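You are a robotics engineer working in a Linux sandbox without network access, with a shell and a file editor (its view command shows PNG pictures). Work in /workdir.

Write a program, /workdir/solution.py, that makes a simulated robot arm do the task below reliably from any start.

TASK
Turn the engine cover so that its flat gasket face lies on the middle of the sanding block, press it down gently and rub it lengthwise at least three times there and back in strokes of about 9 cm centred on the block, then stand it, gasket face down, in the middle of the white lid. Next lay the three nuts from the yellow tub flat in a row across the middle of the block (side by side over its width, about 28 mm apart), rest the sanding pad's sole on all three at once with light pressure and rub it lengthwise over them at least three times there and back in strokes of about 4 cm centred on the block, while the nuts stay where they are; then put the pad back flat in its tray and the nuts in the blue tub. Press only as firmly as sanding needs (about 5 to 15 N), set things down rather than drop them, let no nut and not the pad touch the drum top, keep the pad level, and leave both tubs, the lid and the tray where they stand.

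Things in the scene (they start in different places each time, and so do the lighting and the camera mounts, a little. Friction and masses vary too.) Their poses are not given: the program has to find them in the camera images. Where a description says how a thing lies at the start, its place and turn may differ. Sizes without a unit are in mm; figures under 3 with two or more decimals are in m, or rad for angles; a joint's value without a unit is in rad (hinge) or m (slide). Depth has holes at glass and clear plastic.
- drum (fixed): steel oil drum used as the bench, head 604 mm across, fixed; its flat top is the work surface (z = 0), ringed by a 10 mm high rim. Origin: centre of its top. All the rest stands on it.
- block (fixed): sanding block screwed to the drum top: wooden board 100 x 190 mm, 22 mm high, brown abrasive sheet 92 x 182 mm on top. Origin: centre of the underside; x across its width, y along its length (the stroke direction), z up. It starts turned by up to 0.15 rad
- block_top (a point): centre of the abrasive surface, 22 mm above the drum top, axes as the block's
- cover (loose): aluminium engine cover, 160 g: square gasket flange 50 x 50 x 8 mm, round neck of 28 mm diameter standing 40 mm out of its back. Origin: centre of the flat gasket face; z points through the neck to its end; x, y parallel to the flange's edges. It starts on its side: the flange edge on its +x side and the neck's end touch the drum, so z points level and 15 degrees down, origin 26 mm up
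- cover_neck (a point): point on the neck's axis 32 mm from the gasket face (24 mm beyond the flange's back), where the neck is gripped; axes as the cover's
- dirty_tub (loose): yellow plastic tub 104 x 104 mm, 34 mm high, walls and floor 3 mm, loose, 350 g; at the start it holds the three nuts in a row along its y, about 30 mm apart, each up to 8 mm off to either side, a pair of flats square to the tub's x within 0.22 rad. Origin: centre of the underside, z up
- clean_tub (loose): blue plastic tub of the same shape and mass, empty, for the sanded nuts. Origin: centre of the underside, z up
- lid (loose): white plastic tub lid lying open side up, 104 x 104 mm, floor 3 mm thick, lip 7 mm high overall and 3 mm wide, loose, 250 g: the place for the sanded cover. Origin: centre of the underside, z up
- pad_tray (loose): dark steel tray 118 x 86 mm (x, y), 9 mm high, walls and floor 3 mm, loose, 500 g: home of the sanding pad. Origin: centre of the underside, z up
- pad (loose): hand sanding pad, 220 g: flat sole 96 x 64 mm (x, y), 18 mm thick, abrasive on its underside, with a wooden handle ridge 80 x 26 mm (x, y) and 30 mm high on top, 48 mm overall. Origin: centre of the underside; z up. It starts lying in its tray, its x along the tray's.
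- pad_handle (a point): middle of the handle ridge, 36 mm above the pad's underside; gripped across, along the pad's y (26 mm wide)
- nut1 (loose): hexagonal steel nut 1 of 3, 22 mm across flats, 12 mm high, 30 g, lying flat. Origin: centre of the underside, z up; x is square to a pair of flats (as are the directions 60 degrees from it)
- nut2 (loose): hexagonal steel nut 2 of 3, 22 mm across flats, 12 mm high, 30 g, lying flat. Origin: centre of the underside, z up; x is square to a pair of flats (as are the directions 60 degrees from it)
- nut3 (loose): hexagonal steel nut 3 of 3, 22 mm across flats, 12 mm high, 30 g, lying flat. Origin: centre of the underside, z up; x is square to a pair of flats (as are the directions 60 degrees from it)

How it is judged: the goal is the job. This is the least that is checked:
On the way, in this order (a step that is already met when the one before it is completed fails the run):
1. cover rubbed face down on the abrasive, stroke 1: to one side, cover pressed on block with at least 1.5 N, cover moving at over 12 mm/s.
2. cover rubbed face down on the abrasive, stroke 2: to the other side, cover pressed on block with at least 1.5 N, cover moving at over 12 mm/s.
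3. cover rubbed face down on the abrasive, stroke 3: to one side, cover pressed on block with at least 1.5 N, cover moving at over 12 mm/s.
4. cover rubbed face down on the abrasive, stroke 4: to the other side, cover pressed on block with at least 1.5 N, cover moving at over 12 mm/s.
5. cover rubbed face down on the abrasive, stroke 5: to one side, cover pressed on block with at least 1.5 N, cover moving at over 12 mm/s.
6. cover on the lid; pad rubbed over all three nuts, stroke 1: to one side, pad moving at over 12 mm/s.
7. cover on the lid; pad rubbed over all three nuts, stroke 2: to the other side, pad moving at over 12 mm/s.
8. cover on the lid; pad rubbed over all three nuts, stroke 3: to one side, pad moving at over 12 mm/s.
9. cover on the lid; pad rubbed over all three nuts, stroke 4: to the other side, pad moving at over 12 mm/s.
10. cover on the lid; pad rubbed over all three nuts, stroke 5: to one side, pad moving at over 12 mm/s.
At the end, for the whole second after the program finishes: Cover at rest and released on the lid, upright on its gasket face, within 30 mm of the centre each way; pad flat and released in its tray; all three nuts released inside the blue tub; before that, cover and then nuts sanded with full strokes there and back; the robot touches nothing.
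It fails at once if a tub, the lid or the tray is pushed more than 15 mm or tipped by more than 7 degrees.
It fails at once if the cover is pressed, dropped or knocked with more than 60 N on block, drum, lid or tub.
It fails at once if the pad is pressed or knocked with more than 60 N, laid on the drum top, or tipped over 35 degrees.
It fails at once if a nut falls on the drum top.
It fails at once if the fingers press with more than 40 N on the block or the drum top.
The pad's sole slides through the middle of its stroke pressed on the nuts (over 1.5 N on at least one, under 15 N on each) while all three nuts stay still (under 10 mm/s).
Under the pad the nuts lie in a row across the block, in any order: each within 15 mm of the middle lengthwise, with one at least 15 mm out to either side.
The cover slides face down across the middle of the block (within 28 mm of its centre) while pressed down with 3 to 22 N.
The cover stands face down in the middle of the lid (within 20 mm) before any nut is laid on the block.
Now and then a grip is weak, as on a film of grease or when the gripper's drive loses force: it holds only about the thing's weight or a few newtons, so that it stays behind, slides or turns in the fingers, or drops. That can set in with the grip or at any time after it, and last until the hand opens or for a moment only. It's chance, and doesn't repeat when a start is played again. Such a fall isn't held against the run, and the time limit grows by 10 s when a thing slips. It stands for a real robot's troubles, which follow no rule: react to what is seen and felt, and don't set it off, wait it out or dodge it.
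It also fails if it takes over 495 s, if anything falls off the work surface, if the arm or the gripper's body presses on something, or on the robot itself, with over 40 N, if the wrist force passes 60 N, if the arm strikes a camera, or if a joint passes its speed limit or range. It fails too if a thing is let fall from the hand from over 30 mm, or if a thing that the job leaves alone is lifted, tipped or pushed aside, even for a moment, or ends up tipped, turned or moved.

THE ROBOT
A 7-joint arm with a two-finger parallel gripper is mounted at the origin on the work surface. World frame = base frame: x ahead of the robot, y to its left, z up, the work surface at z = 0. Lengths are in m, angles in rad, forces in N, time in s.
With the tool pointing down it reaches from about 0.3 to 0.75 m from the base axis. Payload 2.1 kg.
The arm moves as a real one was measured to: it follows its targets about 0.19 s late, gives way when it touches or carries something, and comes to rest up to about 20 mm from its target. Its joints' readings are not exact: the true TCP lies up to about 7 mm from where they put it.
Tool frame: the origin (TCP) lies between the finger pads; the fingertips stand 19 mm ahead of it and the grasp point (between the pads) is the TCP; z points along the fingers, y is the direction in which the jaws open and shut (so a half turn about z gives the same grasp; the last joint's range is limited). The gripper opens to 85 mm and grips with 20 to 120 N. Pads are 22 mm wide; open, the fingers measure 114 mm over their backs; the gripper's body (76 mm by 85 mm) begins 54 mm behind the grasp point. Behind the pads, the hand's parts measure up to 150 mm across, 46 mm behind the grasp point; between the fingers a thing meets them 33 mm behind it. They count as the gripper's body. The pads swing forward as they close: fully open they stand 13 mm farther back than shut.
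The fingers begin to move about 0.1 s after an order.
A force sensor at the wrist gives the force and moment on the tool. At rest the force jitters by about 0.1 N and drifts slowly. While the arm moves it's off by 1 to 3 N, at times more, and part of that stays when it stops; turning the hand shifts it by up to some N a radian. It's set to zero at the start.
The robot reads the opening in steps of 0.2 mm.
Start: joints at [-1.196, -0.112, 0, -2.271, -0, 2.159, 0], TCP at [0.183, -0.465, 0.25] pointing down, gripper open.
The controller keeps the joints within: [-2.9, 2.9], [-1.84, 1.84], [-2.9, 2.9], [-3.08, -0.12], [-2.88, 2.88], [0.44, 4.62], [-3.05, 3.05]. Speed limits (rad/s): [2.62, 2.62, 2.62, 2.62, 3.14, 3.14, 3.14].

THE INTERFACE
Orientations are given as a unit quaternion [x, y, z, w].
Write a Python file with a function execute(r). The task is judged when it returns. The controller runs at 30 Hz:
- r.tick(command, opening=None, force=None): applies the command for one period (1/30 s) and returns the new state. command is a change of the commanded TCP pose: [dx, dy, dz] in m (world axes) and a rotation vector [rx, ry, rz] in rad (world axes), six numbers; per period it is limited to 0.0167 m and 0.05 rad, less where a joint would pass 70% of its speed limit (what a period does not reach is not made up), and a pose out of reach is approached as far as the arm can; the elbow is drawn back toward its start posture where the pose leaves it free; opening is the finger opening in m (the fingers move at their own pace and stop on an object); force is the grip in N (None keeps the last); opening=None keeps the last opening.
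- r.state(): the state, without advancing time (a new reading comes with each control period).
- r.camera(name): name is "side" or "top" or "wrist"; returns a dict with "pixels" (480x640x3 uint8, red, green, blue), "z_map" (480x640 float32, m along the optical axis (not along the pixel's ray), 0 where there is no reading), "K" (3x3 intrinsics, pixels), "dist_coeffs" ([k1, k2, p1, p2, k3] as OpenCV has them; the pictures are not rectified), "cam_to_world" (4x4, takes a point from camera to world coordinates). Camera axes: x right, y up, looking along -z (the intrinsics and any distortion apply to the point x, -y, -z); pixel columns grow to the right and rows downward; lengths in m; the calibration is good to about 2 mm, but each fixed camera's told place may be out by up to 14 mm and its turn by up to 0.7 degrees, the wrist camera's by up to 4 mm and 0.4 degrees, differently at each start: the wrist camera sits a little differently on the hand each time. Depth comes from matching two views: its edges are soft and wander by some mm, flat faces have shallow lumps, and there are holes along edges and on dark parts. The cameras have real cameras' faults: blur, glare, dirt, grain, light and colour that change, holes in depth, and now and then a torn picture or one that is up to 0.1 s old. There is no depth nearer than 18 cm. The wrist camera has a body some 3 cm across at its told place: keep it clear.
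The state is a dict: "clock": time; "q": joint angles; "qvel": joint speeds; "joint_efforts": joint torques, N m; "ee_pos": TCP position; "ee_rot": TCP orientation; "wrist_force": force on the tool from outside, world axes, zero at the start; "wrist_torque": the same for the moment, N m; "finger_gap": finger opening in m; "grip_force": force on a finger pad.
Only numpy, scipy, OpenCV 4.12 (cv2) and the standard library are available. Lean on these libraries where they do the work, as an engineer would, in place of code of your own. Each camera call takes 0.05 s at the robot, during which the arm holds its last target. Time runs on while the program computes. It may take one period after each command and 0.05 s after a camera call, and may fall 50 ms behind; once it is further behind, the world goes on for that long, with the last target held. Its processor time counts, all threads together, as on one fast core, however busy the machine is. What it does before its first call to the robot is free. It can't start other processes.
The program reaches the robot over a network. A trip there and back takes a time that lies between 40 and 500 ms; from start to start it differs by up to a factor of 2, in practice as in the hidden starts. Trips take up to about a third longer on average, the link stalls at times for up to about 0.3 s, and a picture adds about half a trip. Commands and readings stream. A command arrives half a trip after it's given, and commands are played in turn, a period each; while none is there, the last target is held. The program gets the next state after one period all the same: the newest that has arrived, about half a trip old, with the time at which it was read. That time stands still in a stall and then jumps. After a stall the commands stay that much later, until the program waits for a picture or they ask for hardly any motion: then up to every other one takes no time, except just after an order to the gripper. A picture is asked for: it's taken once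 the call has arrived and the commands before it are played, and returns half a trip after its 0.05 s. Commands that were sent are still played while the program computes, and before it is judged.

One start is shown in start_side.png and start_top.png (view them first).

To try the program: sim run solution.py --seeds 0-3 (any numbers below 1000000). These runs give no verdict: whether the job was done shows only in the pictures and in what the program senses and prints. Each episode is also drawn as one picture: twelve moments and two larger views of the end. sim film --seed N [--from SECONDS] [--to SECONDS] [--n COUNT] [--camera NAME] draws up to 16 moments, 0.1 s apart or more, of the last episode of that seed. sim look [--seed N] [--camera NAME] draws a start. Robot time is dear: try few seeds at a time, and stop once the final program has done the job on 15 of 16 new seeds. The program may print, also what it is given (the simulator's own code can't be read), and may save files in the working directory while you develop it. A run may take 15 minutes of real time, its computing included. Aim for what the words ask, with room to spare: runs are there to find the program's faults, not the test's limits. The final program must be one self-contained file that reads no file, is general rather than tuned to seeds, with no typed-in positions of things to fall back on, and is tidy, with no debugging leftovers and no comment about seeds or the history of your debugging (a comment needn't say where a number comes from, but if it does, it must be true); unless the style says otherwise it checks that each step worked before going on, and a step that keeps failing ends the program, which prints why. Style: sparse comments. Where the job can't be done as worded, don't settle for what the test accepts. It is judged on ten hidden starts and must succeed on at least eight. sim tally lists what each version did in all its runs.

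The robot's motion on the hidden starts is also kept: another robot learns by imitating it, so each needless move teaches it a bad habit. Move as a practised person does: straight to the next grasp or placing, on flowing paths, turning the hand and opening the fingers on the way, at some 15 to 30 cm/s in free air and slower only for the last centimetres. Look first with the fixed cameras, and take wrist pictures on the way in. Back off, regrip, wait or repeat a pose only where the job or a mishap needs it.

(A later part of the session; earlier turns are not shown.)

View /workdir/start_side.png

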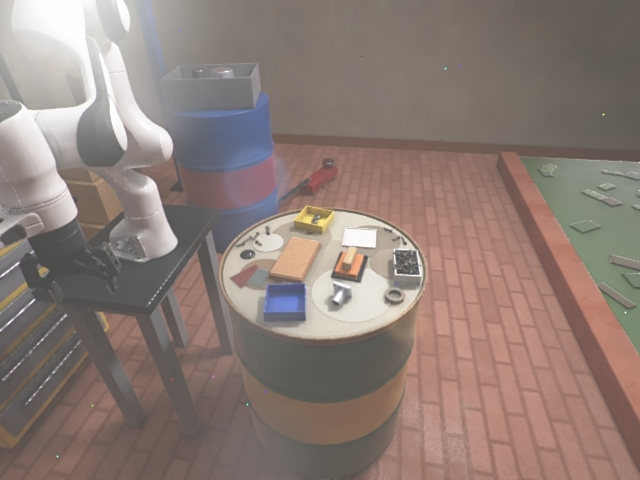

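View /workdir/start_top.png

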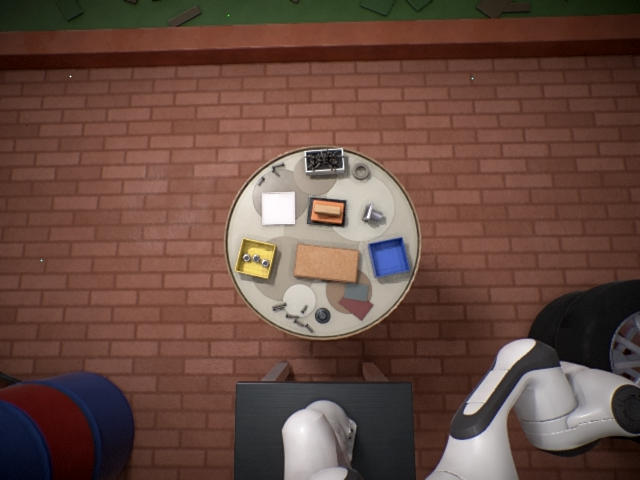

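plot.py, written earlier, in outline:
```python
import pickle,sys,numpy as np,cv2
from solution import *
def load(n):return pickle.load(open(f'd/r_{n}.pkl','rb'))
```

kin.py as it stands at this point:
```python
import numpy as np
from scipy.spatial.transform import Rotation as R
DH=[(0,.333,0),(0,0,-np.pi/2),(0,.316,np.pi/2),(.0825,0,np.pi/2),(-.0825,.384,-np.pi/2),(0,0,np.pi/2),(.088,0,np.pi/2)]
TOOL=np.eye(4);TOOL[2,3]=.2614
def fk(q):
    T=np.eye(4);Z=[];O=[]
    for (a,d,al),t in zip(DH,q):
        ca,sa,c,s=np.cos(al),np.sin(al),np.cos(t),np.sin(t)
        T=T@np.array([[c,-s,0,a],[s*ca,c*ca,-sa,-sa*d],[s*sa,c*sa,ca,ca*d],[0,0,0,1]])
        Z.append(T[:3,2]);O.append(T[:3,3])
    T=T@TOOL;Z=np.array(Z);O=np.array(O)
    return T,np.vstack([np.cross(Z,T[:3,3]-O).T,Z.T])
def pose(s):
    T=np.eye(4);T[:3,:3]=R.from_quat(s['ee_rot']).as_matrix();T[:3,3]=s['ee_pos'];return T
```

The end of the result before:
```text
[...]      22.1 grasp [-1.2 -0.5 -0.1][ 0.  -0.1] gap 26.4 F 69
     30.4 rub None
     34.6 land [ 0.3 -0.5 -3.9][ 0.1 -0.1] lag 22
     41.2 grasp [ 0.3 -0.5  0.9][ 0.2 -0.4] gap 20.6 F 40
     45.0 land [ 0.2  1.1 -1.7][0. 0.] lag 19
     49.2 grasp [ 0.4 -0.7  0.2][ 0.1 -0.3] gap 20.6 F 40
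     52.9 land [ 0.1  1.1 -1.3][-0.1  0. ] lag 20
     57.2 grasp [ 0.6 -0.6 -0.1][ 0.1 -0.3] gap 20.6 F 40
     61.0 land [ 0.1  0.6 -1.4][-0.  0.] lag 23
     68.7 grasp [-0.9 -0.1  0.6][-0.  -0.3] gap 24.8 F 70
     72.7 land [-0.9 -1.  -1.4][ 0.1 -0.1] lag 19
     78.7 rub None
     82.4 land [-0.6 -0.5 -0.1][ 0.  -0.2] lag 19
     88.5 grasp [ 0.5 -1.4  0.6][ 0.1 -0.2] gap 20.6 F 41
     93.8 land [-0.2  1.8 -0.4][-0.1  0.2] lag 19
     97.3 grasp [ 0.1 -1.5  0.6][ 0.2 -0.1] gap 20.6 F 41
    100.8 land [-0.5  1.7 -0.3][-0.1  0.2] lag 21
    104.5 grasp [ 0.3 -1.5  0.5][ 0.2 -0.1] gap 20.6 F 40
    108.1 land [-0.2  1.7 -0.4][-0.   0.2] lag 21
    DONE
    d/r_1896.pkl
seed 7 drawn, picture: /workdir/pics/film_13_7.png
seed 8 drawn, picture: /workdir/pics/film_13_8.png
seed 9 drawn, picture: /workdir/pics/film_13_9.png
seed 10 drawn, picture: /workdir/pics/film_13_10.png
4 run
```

```bash
cd /workdir; python3 plot.py 9913 33 64; cp m.png m2.png; python3 plot.py 9913 102 140; sim film --seed 9 --from 34 --to 41 --n 12
```

View /workdir/m2.png

View /workdir/m.png

```text
picture: /workdir/pics/part_0_9.png
```

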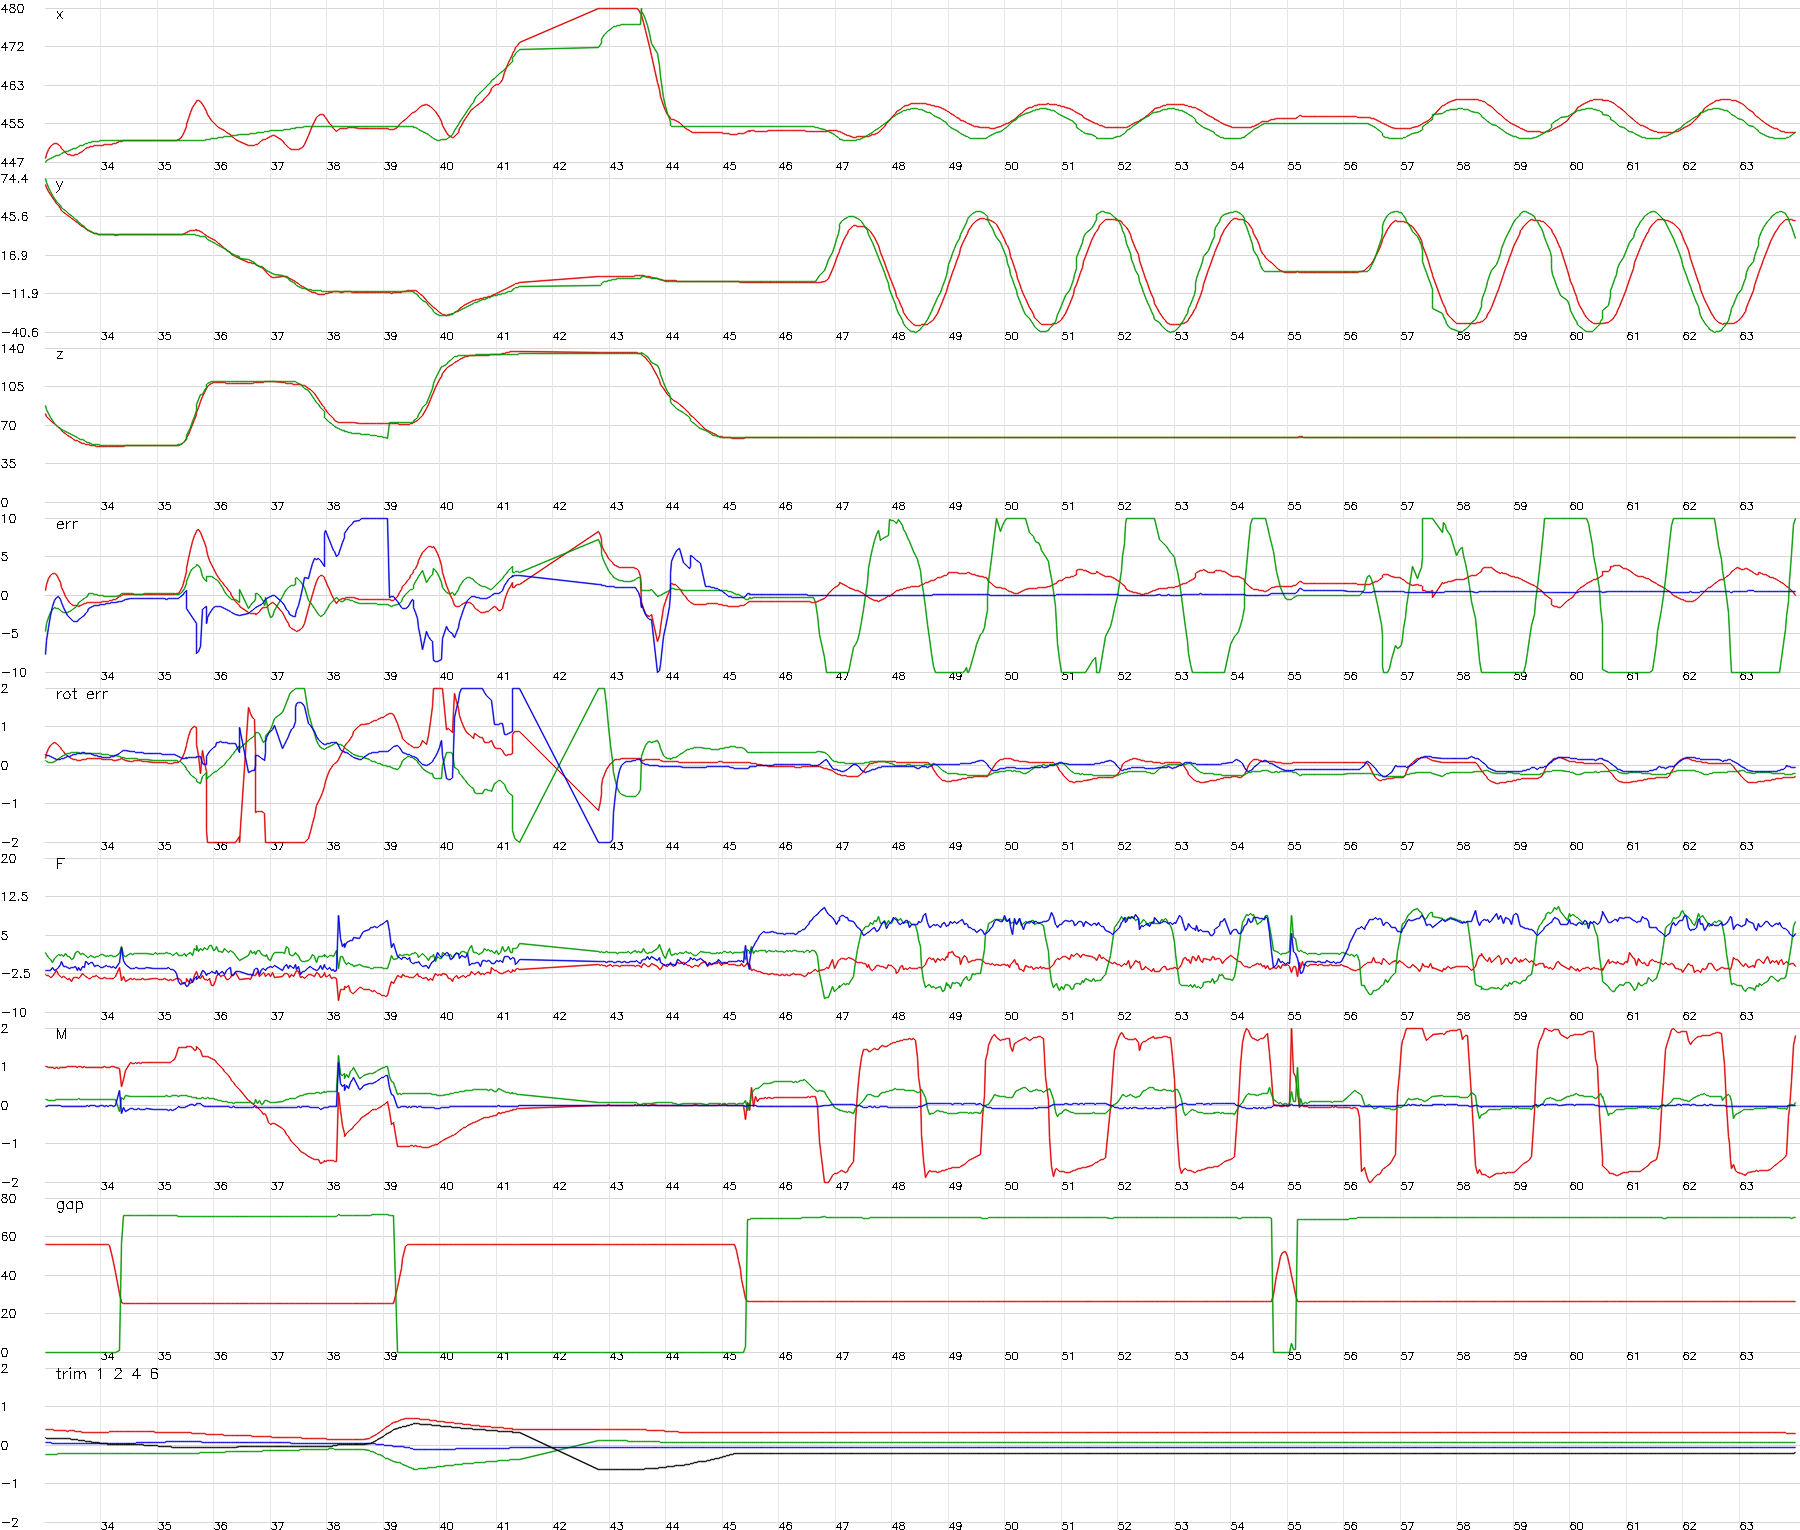

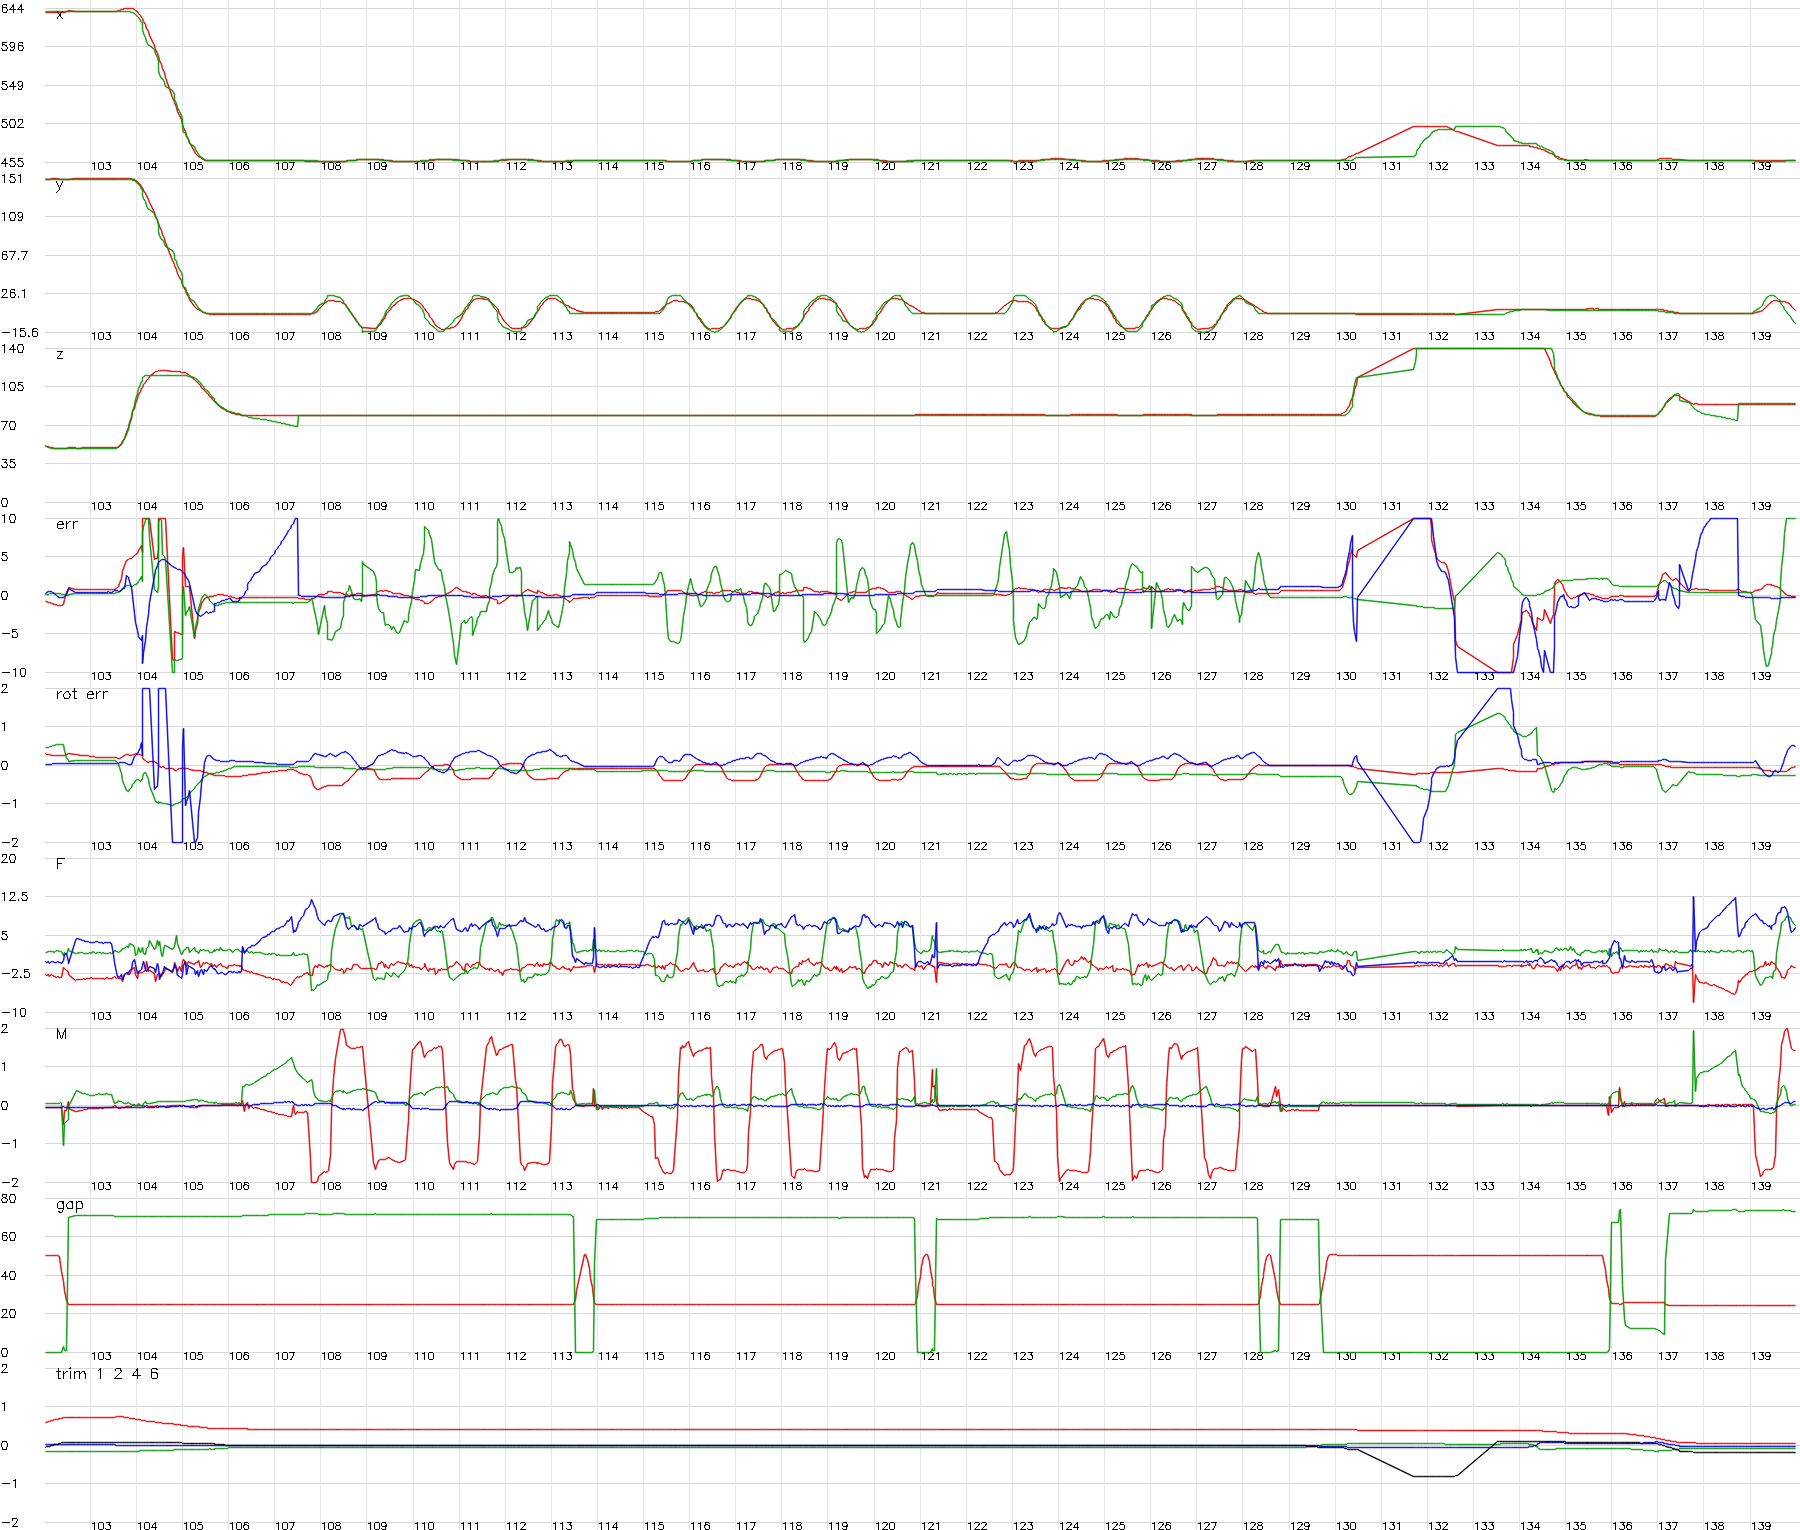

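View /workdir/pics/part_0_9.png

```bash
cd /workdir; sim film --seed 9 --from 33.8 --to 39.8 --n 12 --camera wrist; cat > p8.py <<'E'
from plot import *
np.set_printoptions(precision=2,suppress=True,linewidth=200)
for n,t0 in (('9913',38.2),('5114',25.4),('6259',14.7),('1896',15.5),('8065',16.0)):
    L,P,E,S=load(n);t=np.array([l['clock'] for l in L]);g=lambda k,a,b:np.array([l[k] for l in L])[(t>a)&(t<b)]
    F=g('wrist_force',t0+.3,t0+.55).mean(0);M=g('wrist_torque',t0+.3,t0+.55).mean(0)
    i=np.argmax(np.diff(g('wrist_force',t0-1,t0+.2)[:,2]));tc=g('clock',t0-1,t0+.2)[i]
    F0=g('wrist_force',tc-.15,tc+.001).mean(0);M0=g('wrist_torque',tc-.15,tc+.001).mean(0)
    Rr=Rotation.from_quat(g('ee_rot',t0,t0+.1)[0]);f=Rr.inv().apply(F-F0);m=Rr.inv().apply(M-M0)
    print(n,'F tool',f,'M',m,'z of contact behind TCP (x=.035)',(m[1]+.035*f[2])/f[0]-.2614,'q',g('q',t0,t0+.1)[0],g('ee_pos',t0,t0+.1)[0],S['block']['pos'],S['block']['yaw'])
E
python3 p8.py
```

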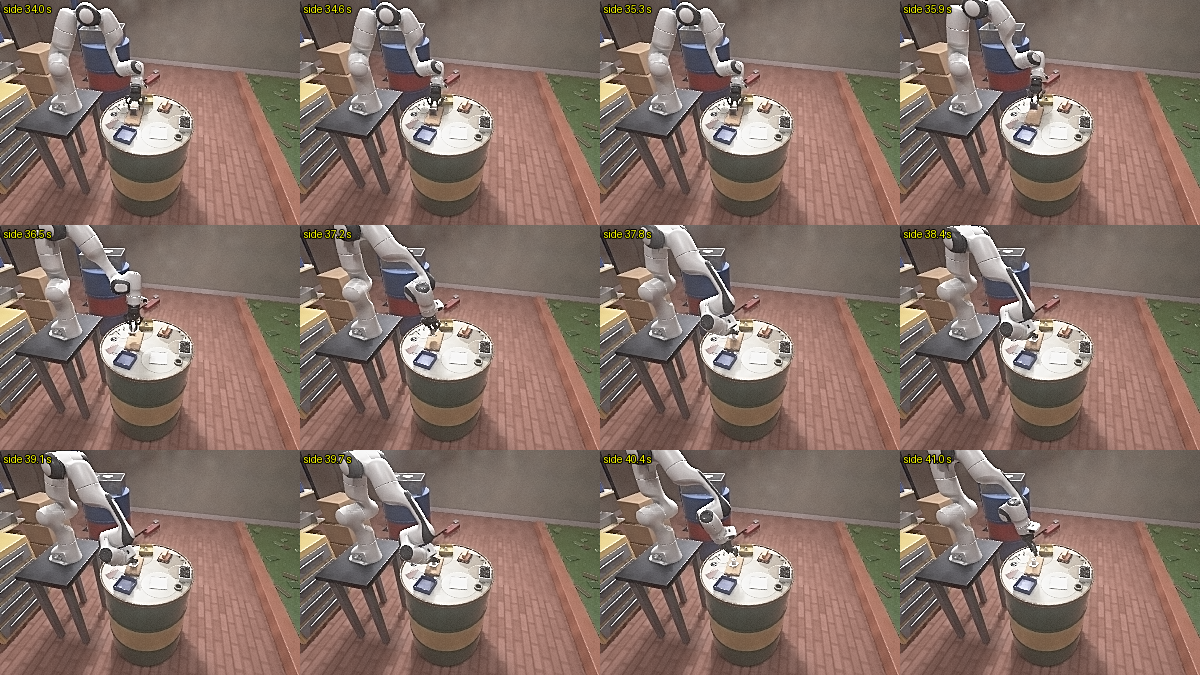

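```text
picture: /workdir/pics/part_1_9.png
9913 F tool [ 3.71 -1.86 -6.26] M [0.73 1.03 0.1 ] z of contact behind TCP (x=.035) -0.042298757448408136 q [-0.15  0.33 -0.23 -2.37  1.1   2.03 -2.64] [ 0.45 -0.01  0.07] [0.46 0.   0.  ] 0.07048458149779746
5114 F tool [-4.82 -0.47 -3.24] M [ 0.22 -1.08  0.06] z of contact behind TCP (x=.035) -0.014538101071815052 q [ 0.62  0.73 -0.17 -1.89 -0.77  1.63 -0.48] [0.48 0.02 0.07] [0.48 0.01 0.  ] -0.08256181658538786
6259 F tool [-4.7   1.34 -3.79] M [-0.35 -1.39  0.11] z of contact behind TCP (x=.035) 0.06339976143693521 q [-0.6   0.66  0.2  -1.99  0.78  1.72  0.48] [0.47 0.01 0.07] [0.47 0.02 0.  ] 0.07048458149779746
1896 F tool [-3.51  0.57 -2.55] M [-0.14 -0.92  0.05] z of contact behind TCP (x=.035) 0.02607781201294035 q [-0.68  0.67  0.21 -1.99  0.72  1.7   0.46] [ 0.45 -0.03  0.06] [ 0.45 -0.01  0.  ] -0.11075564918450631
8065 F tool [-3.77  1.33 -2.37] M [-0.35 -1.08 -0.05] z of contact behind TCP (x=.035) 0.04810127879767995 q [-0.69  0.7   0.25 -1.92  0.72  1.69  0.51] [ 0.48 -0.03  0.07] [ 0.48 -0.01  0.  ] -0.040271067686709294
```

View /workdir/pics/part_1_9.png

```bash
cd /workdir; sim film --seed 8 --from 10.2 --to 16.2 --n 12 --camera wrist;sim film --seed 10 --from 10.6 --to 16.8 --n 12 --camera wrist; python3 -c "
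import cv2,numpy as np
cv2.imwrite('m.png',np.vstack([cv2.imread('pics/part_2_8.png'),cv2.imread('pics/part_3_10.png')]))"
```

View /workdir/m.png

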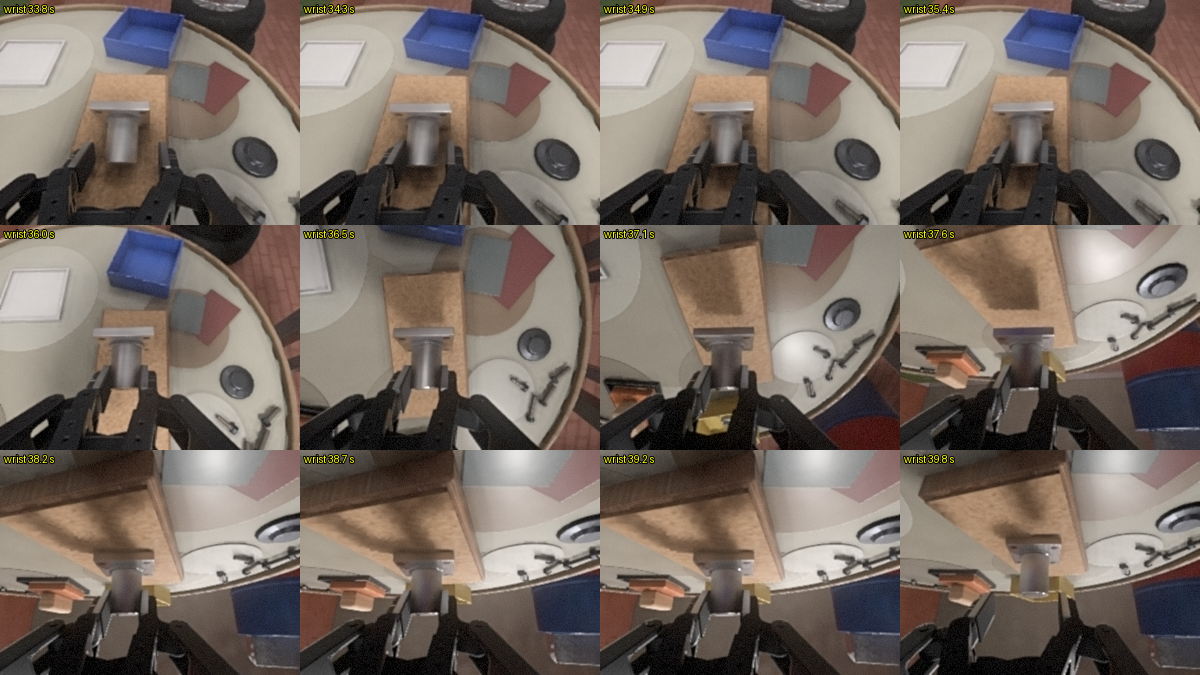

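```text
picture: /workdir/pics/part_2_8.png
picture: /workdir/pics/part_3_10.png
```

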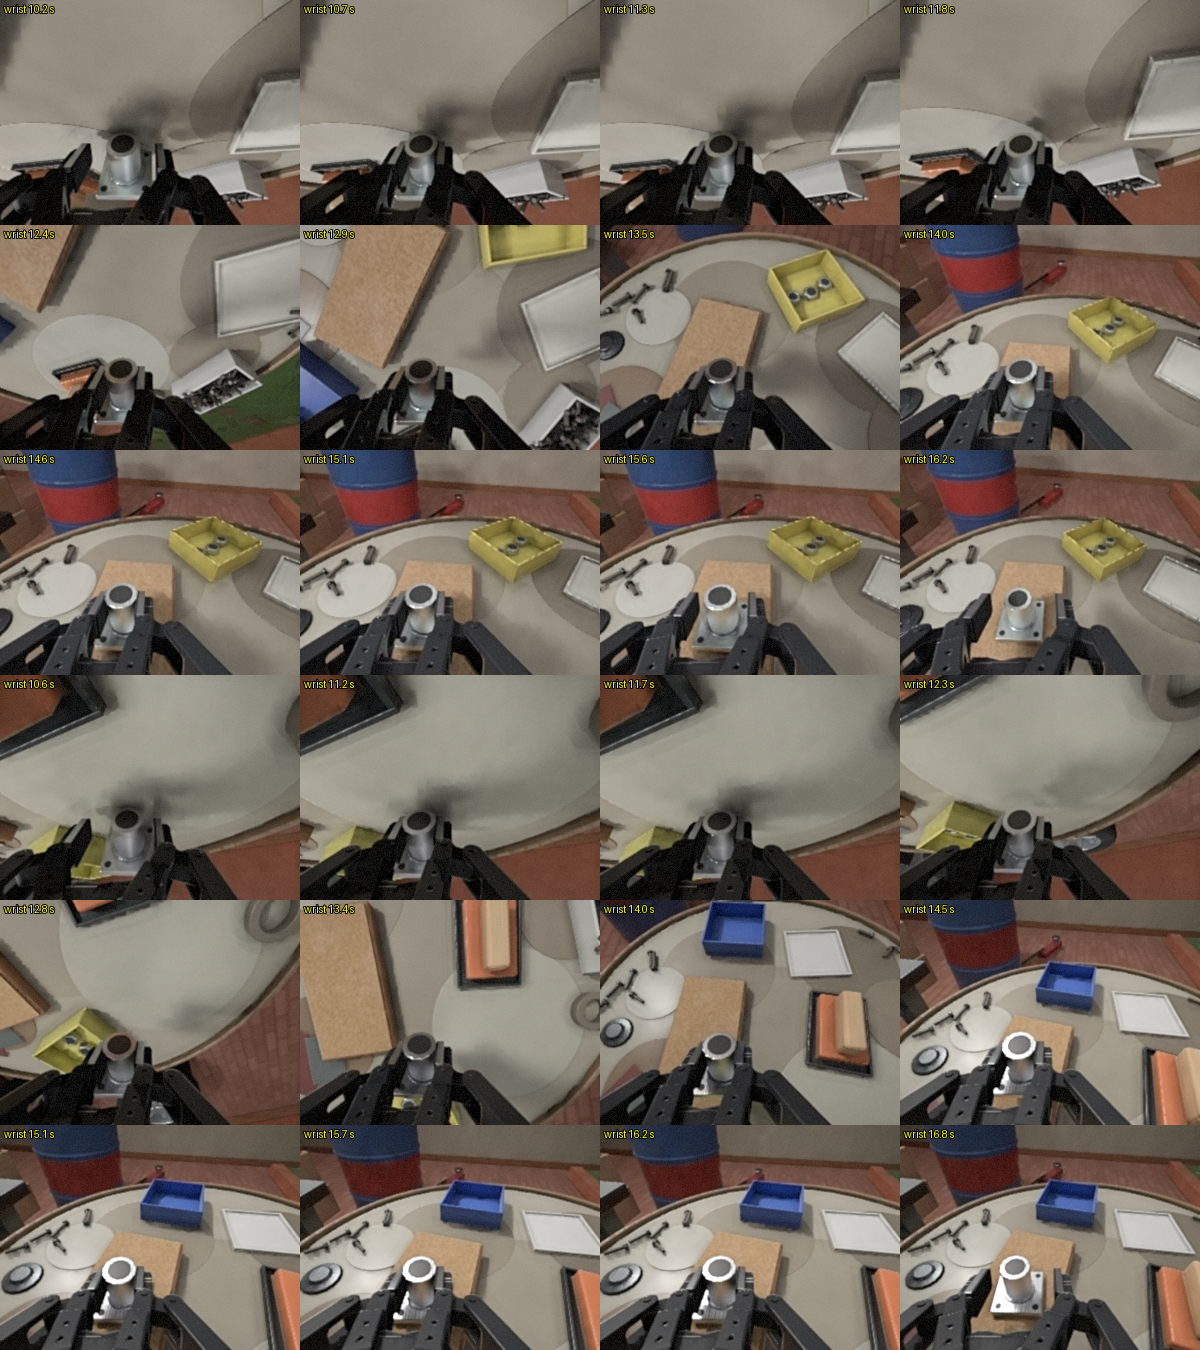

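```bash
cd /workdir; cat > p9.py <<'E'
from plot import *
import kin
np.set_printoptions(precision=2,suppress=True,linewidth=200)
X=np.linalg.inv(kin.pose(pickle.load(open('d/g1.pkl','rb'))['s']))@pickle.load(open('d/g1.pkl','rb'))['wrist'][0]['cam_to_world']
OBS=[];names=sys.argv[1:]
for k,n in enumerate(names):
    L,P,E,S=load(n)
    pics=[c for c in P if c['name']=='wrist'][:12]
    try:pics+=pickle.load(open(f'd/e2_{n}.pkl','rb'))[1]
    except:pass
    for c in pics:
        tcp=c['s']['ee_pos'];V=View(c,tcp);T=c['cam_to_world']@np.linalg.inv(X);q=c['s']['q'].copy()
        for _ in range(2):
            p,R_,J,_=kinematics(q);q=q+joint_step(q,J,twist(p,R_,T[:3,3],Rotation.from_matrix(T[:3,:3])),0)
        Rl=Rotation.from_rotvec(np.r_[V.level,0]);Ci=np.linalg.inv(c['cam_to_world'])
        tocam=lambda p:Ci[:3,:3]@(Rl.apply(p-tcp)+tcp)+Ci[:3,3]
        lm=[]
        for j,(nm,sh,th) in enumerate((('block',BLOCK,.6),('lid',LID,.65))):
            s=V.find(sh,S[nm]['pos'],.02)
            if s.score>th:lm.append((j,tocam(s.pos)))
        pl=[tocam(np.r_[tcp[:2]+d,V.floor]) for d in((.1,0),(-.05,.09),(-.05,-.09))]
        OBS.append((k,q,lm,pl))
N=len(names)
def res(x,per):
    r=[];J=x[:9];C=x[9:9+6*N].reshape(N,6);W=x[9+6*N:9+10*N].reshape(N,2,2);JS=x[9+10*N:].reshape(N,7)
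    for k,q,lm,pl in OBS:
        Jq=kin.fk(q)[1];qq=q+J[:7]+JS[k]*per;qq[1]+=J[7]*Jq[2,1];qq[3]+=J[8]*Jq[2,3]
        D=np.eye(4);D[:3,:3]=Rotation.from_rotvec(C[k,3:]).as_matrix();D[:3,3]=C[k,:3];T=kin.fk(qq)[0]@X@D
        for j,p in lm:r+=list((T[:3,:3]@p+T[:3,3])[:2]-W[k,j])
        for p in pl:r.append((T[:3,:3]@p+T[:3,3])[2]-.0004)
    return np.r_[np.array(r)*1e3,C[:,:3].ravel()*300,C[:,3:].ravel()*150,J*20,JS.ravel()*200]
x0=np.r_[np.zeros(9+6*N),np.concatenate([[*load(n)[3]['block']['pos'][:2],*load(n)[3]['lid']['pos'][:2]] for n in names]),np.zeros(7*N)]
print(len(OBS),np.abs(res(x0,0)).mean())
for per in (0,1):
    x=least_squares(res,x0,args=(per,),loss='soft_l1',x_scale=.001,max_nfev=12).x
    print(np.abs(res(x,per)).mean(),'J mrad',x[:9]*1e3);print(x[9:9+6*N].reshape(N,6)*1e3);print(x[9+10*N:].reshape(N,7)*1e3)
E
OMP_NUM_THREADS=1 python3 p9.py 8065 5114 6259 9913 1896
cat > p10.py <<'E'
from plot import *
np.set_printoptions(precision=1,suppress=True,linewidth=200)
for n in sys.argv[1:]:
    L,P,E,S=load(n)
    for c in P[1:7]:
        V=View(c,c['s']['ee_pos']);cv=V.find_cover(c['s']['ee_pos'],.2,[(S['pad']['pos'],.06)]);print(n,c['i'],'%.2f'%cv.score,cv.pos*1e3,'floor %.1f'%(V.floor*1e3),np.degrees([cv.yaw,cv.elevation]),np.degrees(V.level))
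E
OMP_NUM_THREADS=1 python3 p10.py 5114 6259 9913 1896
```

```text
70 2.4498479682660106
0.33087520519699054 J mrad [  1.1    0.25   4.59   3.24  13.47  14.4  -16.16  -5.12 -15.59]
[[ 0.59 -0.38 -2.83  2.01 -1.06 -4.08]
 [-0.38 -1.16 -1.88  3.66 -0.51 -2.22]
 [-0.18 -0.39 -1.41  0.62  2.56  3.28]
 [-2.04 -1.45 -2.43 -3.33 -1.26  3.18]
 [-0.98 -0.37  0.54 -0.01 -4.51 -1.84]]
[[0. 0. 0. 0. 0. 0. 0.]
 [0. 0. 0. 0. 0. 0. 0.]
 [0. 0. 0. 0. 0. 0. 0.]
 [0. 0. 0. 0. 0. 0. 0.]
 [0. 0. 0. 0. 0. 0. 0.]]
0.32851631736049536 J mrad [ -0.19  -1.21   5.7    3.    13.56  13.64 -16.17  -6.16 -15.65]
[[ 0.68  0.3  -3.11  0.8  -1.29 -2.14]
 [-0.36 -1.34 -2.    3.61 -0.89 -2.14]
 [-0.02 -0.25 -2.27  0.68  3.    2.87]
 [-1.87 -1.38 -2.39 -1.87 -1.28  1.62]
 [-0.82 -0.38  0.32 -1.23 -4.74 -1.71]]
[[-0.   -0.03  2.27  0.5   0.49 -1.82  1.03]
 [ 0.    0.23 -2.58 -0.49 -0.6   1.08  0.97]
 [-0.   -0.68 -1.15  0.63  0.76 -0.82 -0.88]
 [-0.    1.52  1.2   0.97 -0.52  2.71 -1.33]
 [ 0.   -1.    0.27 -1.65  0.01 -0.8   0.04]]
5114 89 0.99 [ 640.  -117.3   29.1] floor 4.4 [-73.8 -15.4] [-0.6  0.3]
5114 163 0.99 [ 643.7 -118.5   28.8] floor 3.8 [-72.6 -15.4] [-0.1  0.9]
5114 351 1.00 [ 647.  -118.4   30.3] floor 5.3 [-71.9 -15.4] [-0.5  0.2]
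5114 426 0.99 [ 649.2 -120.8   29.1] floor 4.0 [-70.5 -15.4] [-0.1  0.9]
5114 715 1.00 [471.7  10.3  24.8] floor 3.8 [-59.  90.] [-0.6  0.4]
5114 1220 0.82 [456.3 -28.9  39.4] floor 3.5 [93.4 -3.2] [0.1 0.5]
6259 92 0.97 [654.  -38.5  28.2] floor 3.6 [136.5 -15.4] [-0.5  0.3]
6259 140 0.99 [656.5 -37.7  28.5] floor 3.8 [137.4 -15.4] [-0.5 -0.6]
6259 435 1.00 [470.9  13.1  24.2] floor 3.1 [-95.1  90. ] [-0.6  0.6]
6259 936 0.99 [704.1 113.8   5.9] floor 3.6 [-10.2  90. ] [-0.7  0.1]
6259 1600 0.45 [617.3 203.5  28.1] floor 3.1 [ 40.2 -25.2] [-0.5  0.6]
6259 1655 0.44 [801.8 -30.2  32.1] floor 4.4 [14.2 90. ] [-0.2  0.4]
9913 99 0.99 [644.6  12.4  28.9] floor 3.9 [ 88.8 -15.4] [-0.8  0.6]
9913 164 1.00 [645.5   7.4  31.2] floor 6.2 [ 88.1 -15.4] [-1.2 -0.2]
9913 362 0.99 [645.6  14.   30. ] floor 4.9 [ 88.  -15.4] [-0.8  0.4]
9913 427 1.00 [645.5   7.7  31.3] floor 6.4 [ 87.1 -15.4] [-1.1 -0.2]
9913 660 1.00 [453.  -13.2  49.9] floor 2.8 [ 95.7 -15.4] [-0.8  0.4]
9913 709 0.99 [456.8 -13.7  55.9] floor 8.6 [ 96.1 -15.4] [-1.2 -1.2]
1896 89 0.99 [ 592.5 -185.1   27.1] floor 2.2 [ 57.1 -15.4] [-0.9  0.5]
1896 171 1.00 [ 592.1 -184.9   29.2] floor 3.9 [ 54.8 -15.4] [-0.7  0.4]
1896 464 0.99 [453.5 -20.8  22.3] floor 1.2 [-106.   90.] [-0.9  0.7]
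1896 1005 0.81 [462.3 -82.7  13.8] floor 0.8 [86.8 90. ] [0.  0.7]
1896 1725 1.00 [636.8 138.5   4.5] floor 1.4 [48. 90.] [-0.9  0.8]
1896 1788 0.39 [520.  149.9  11.8] floor 2.5 [-13.7  65.1] [-0.7 -0. ]
```

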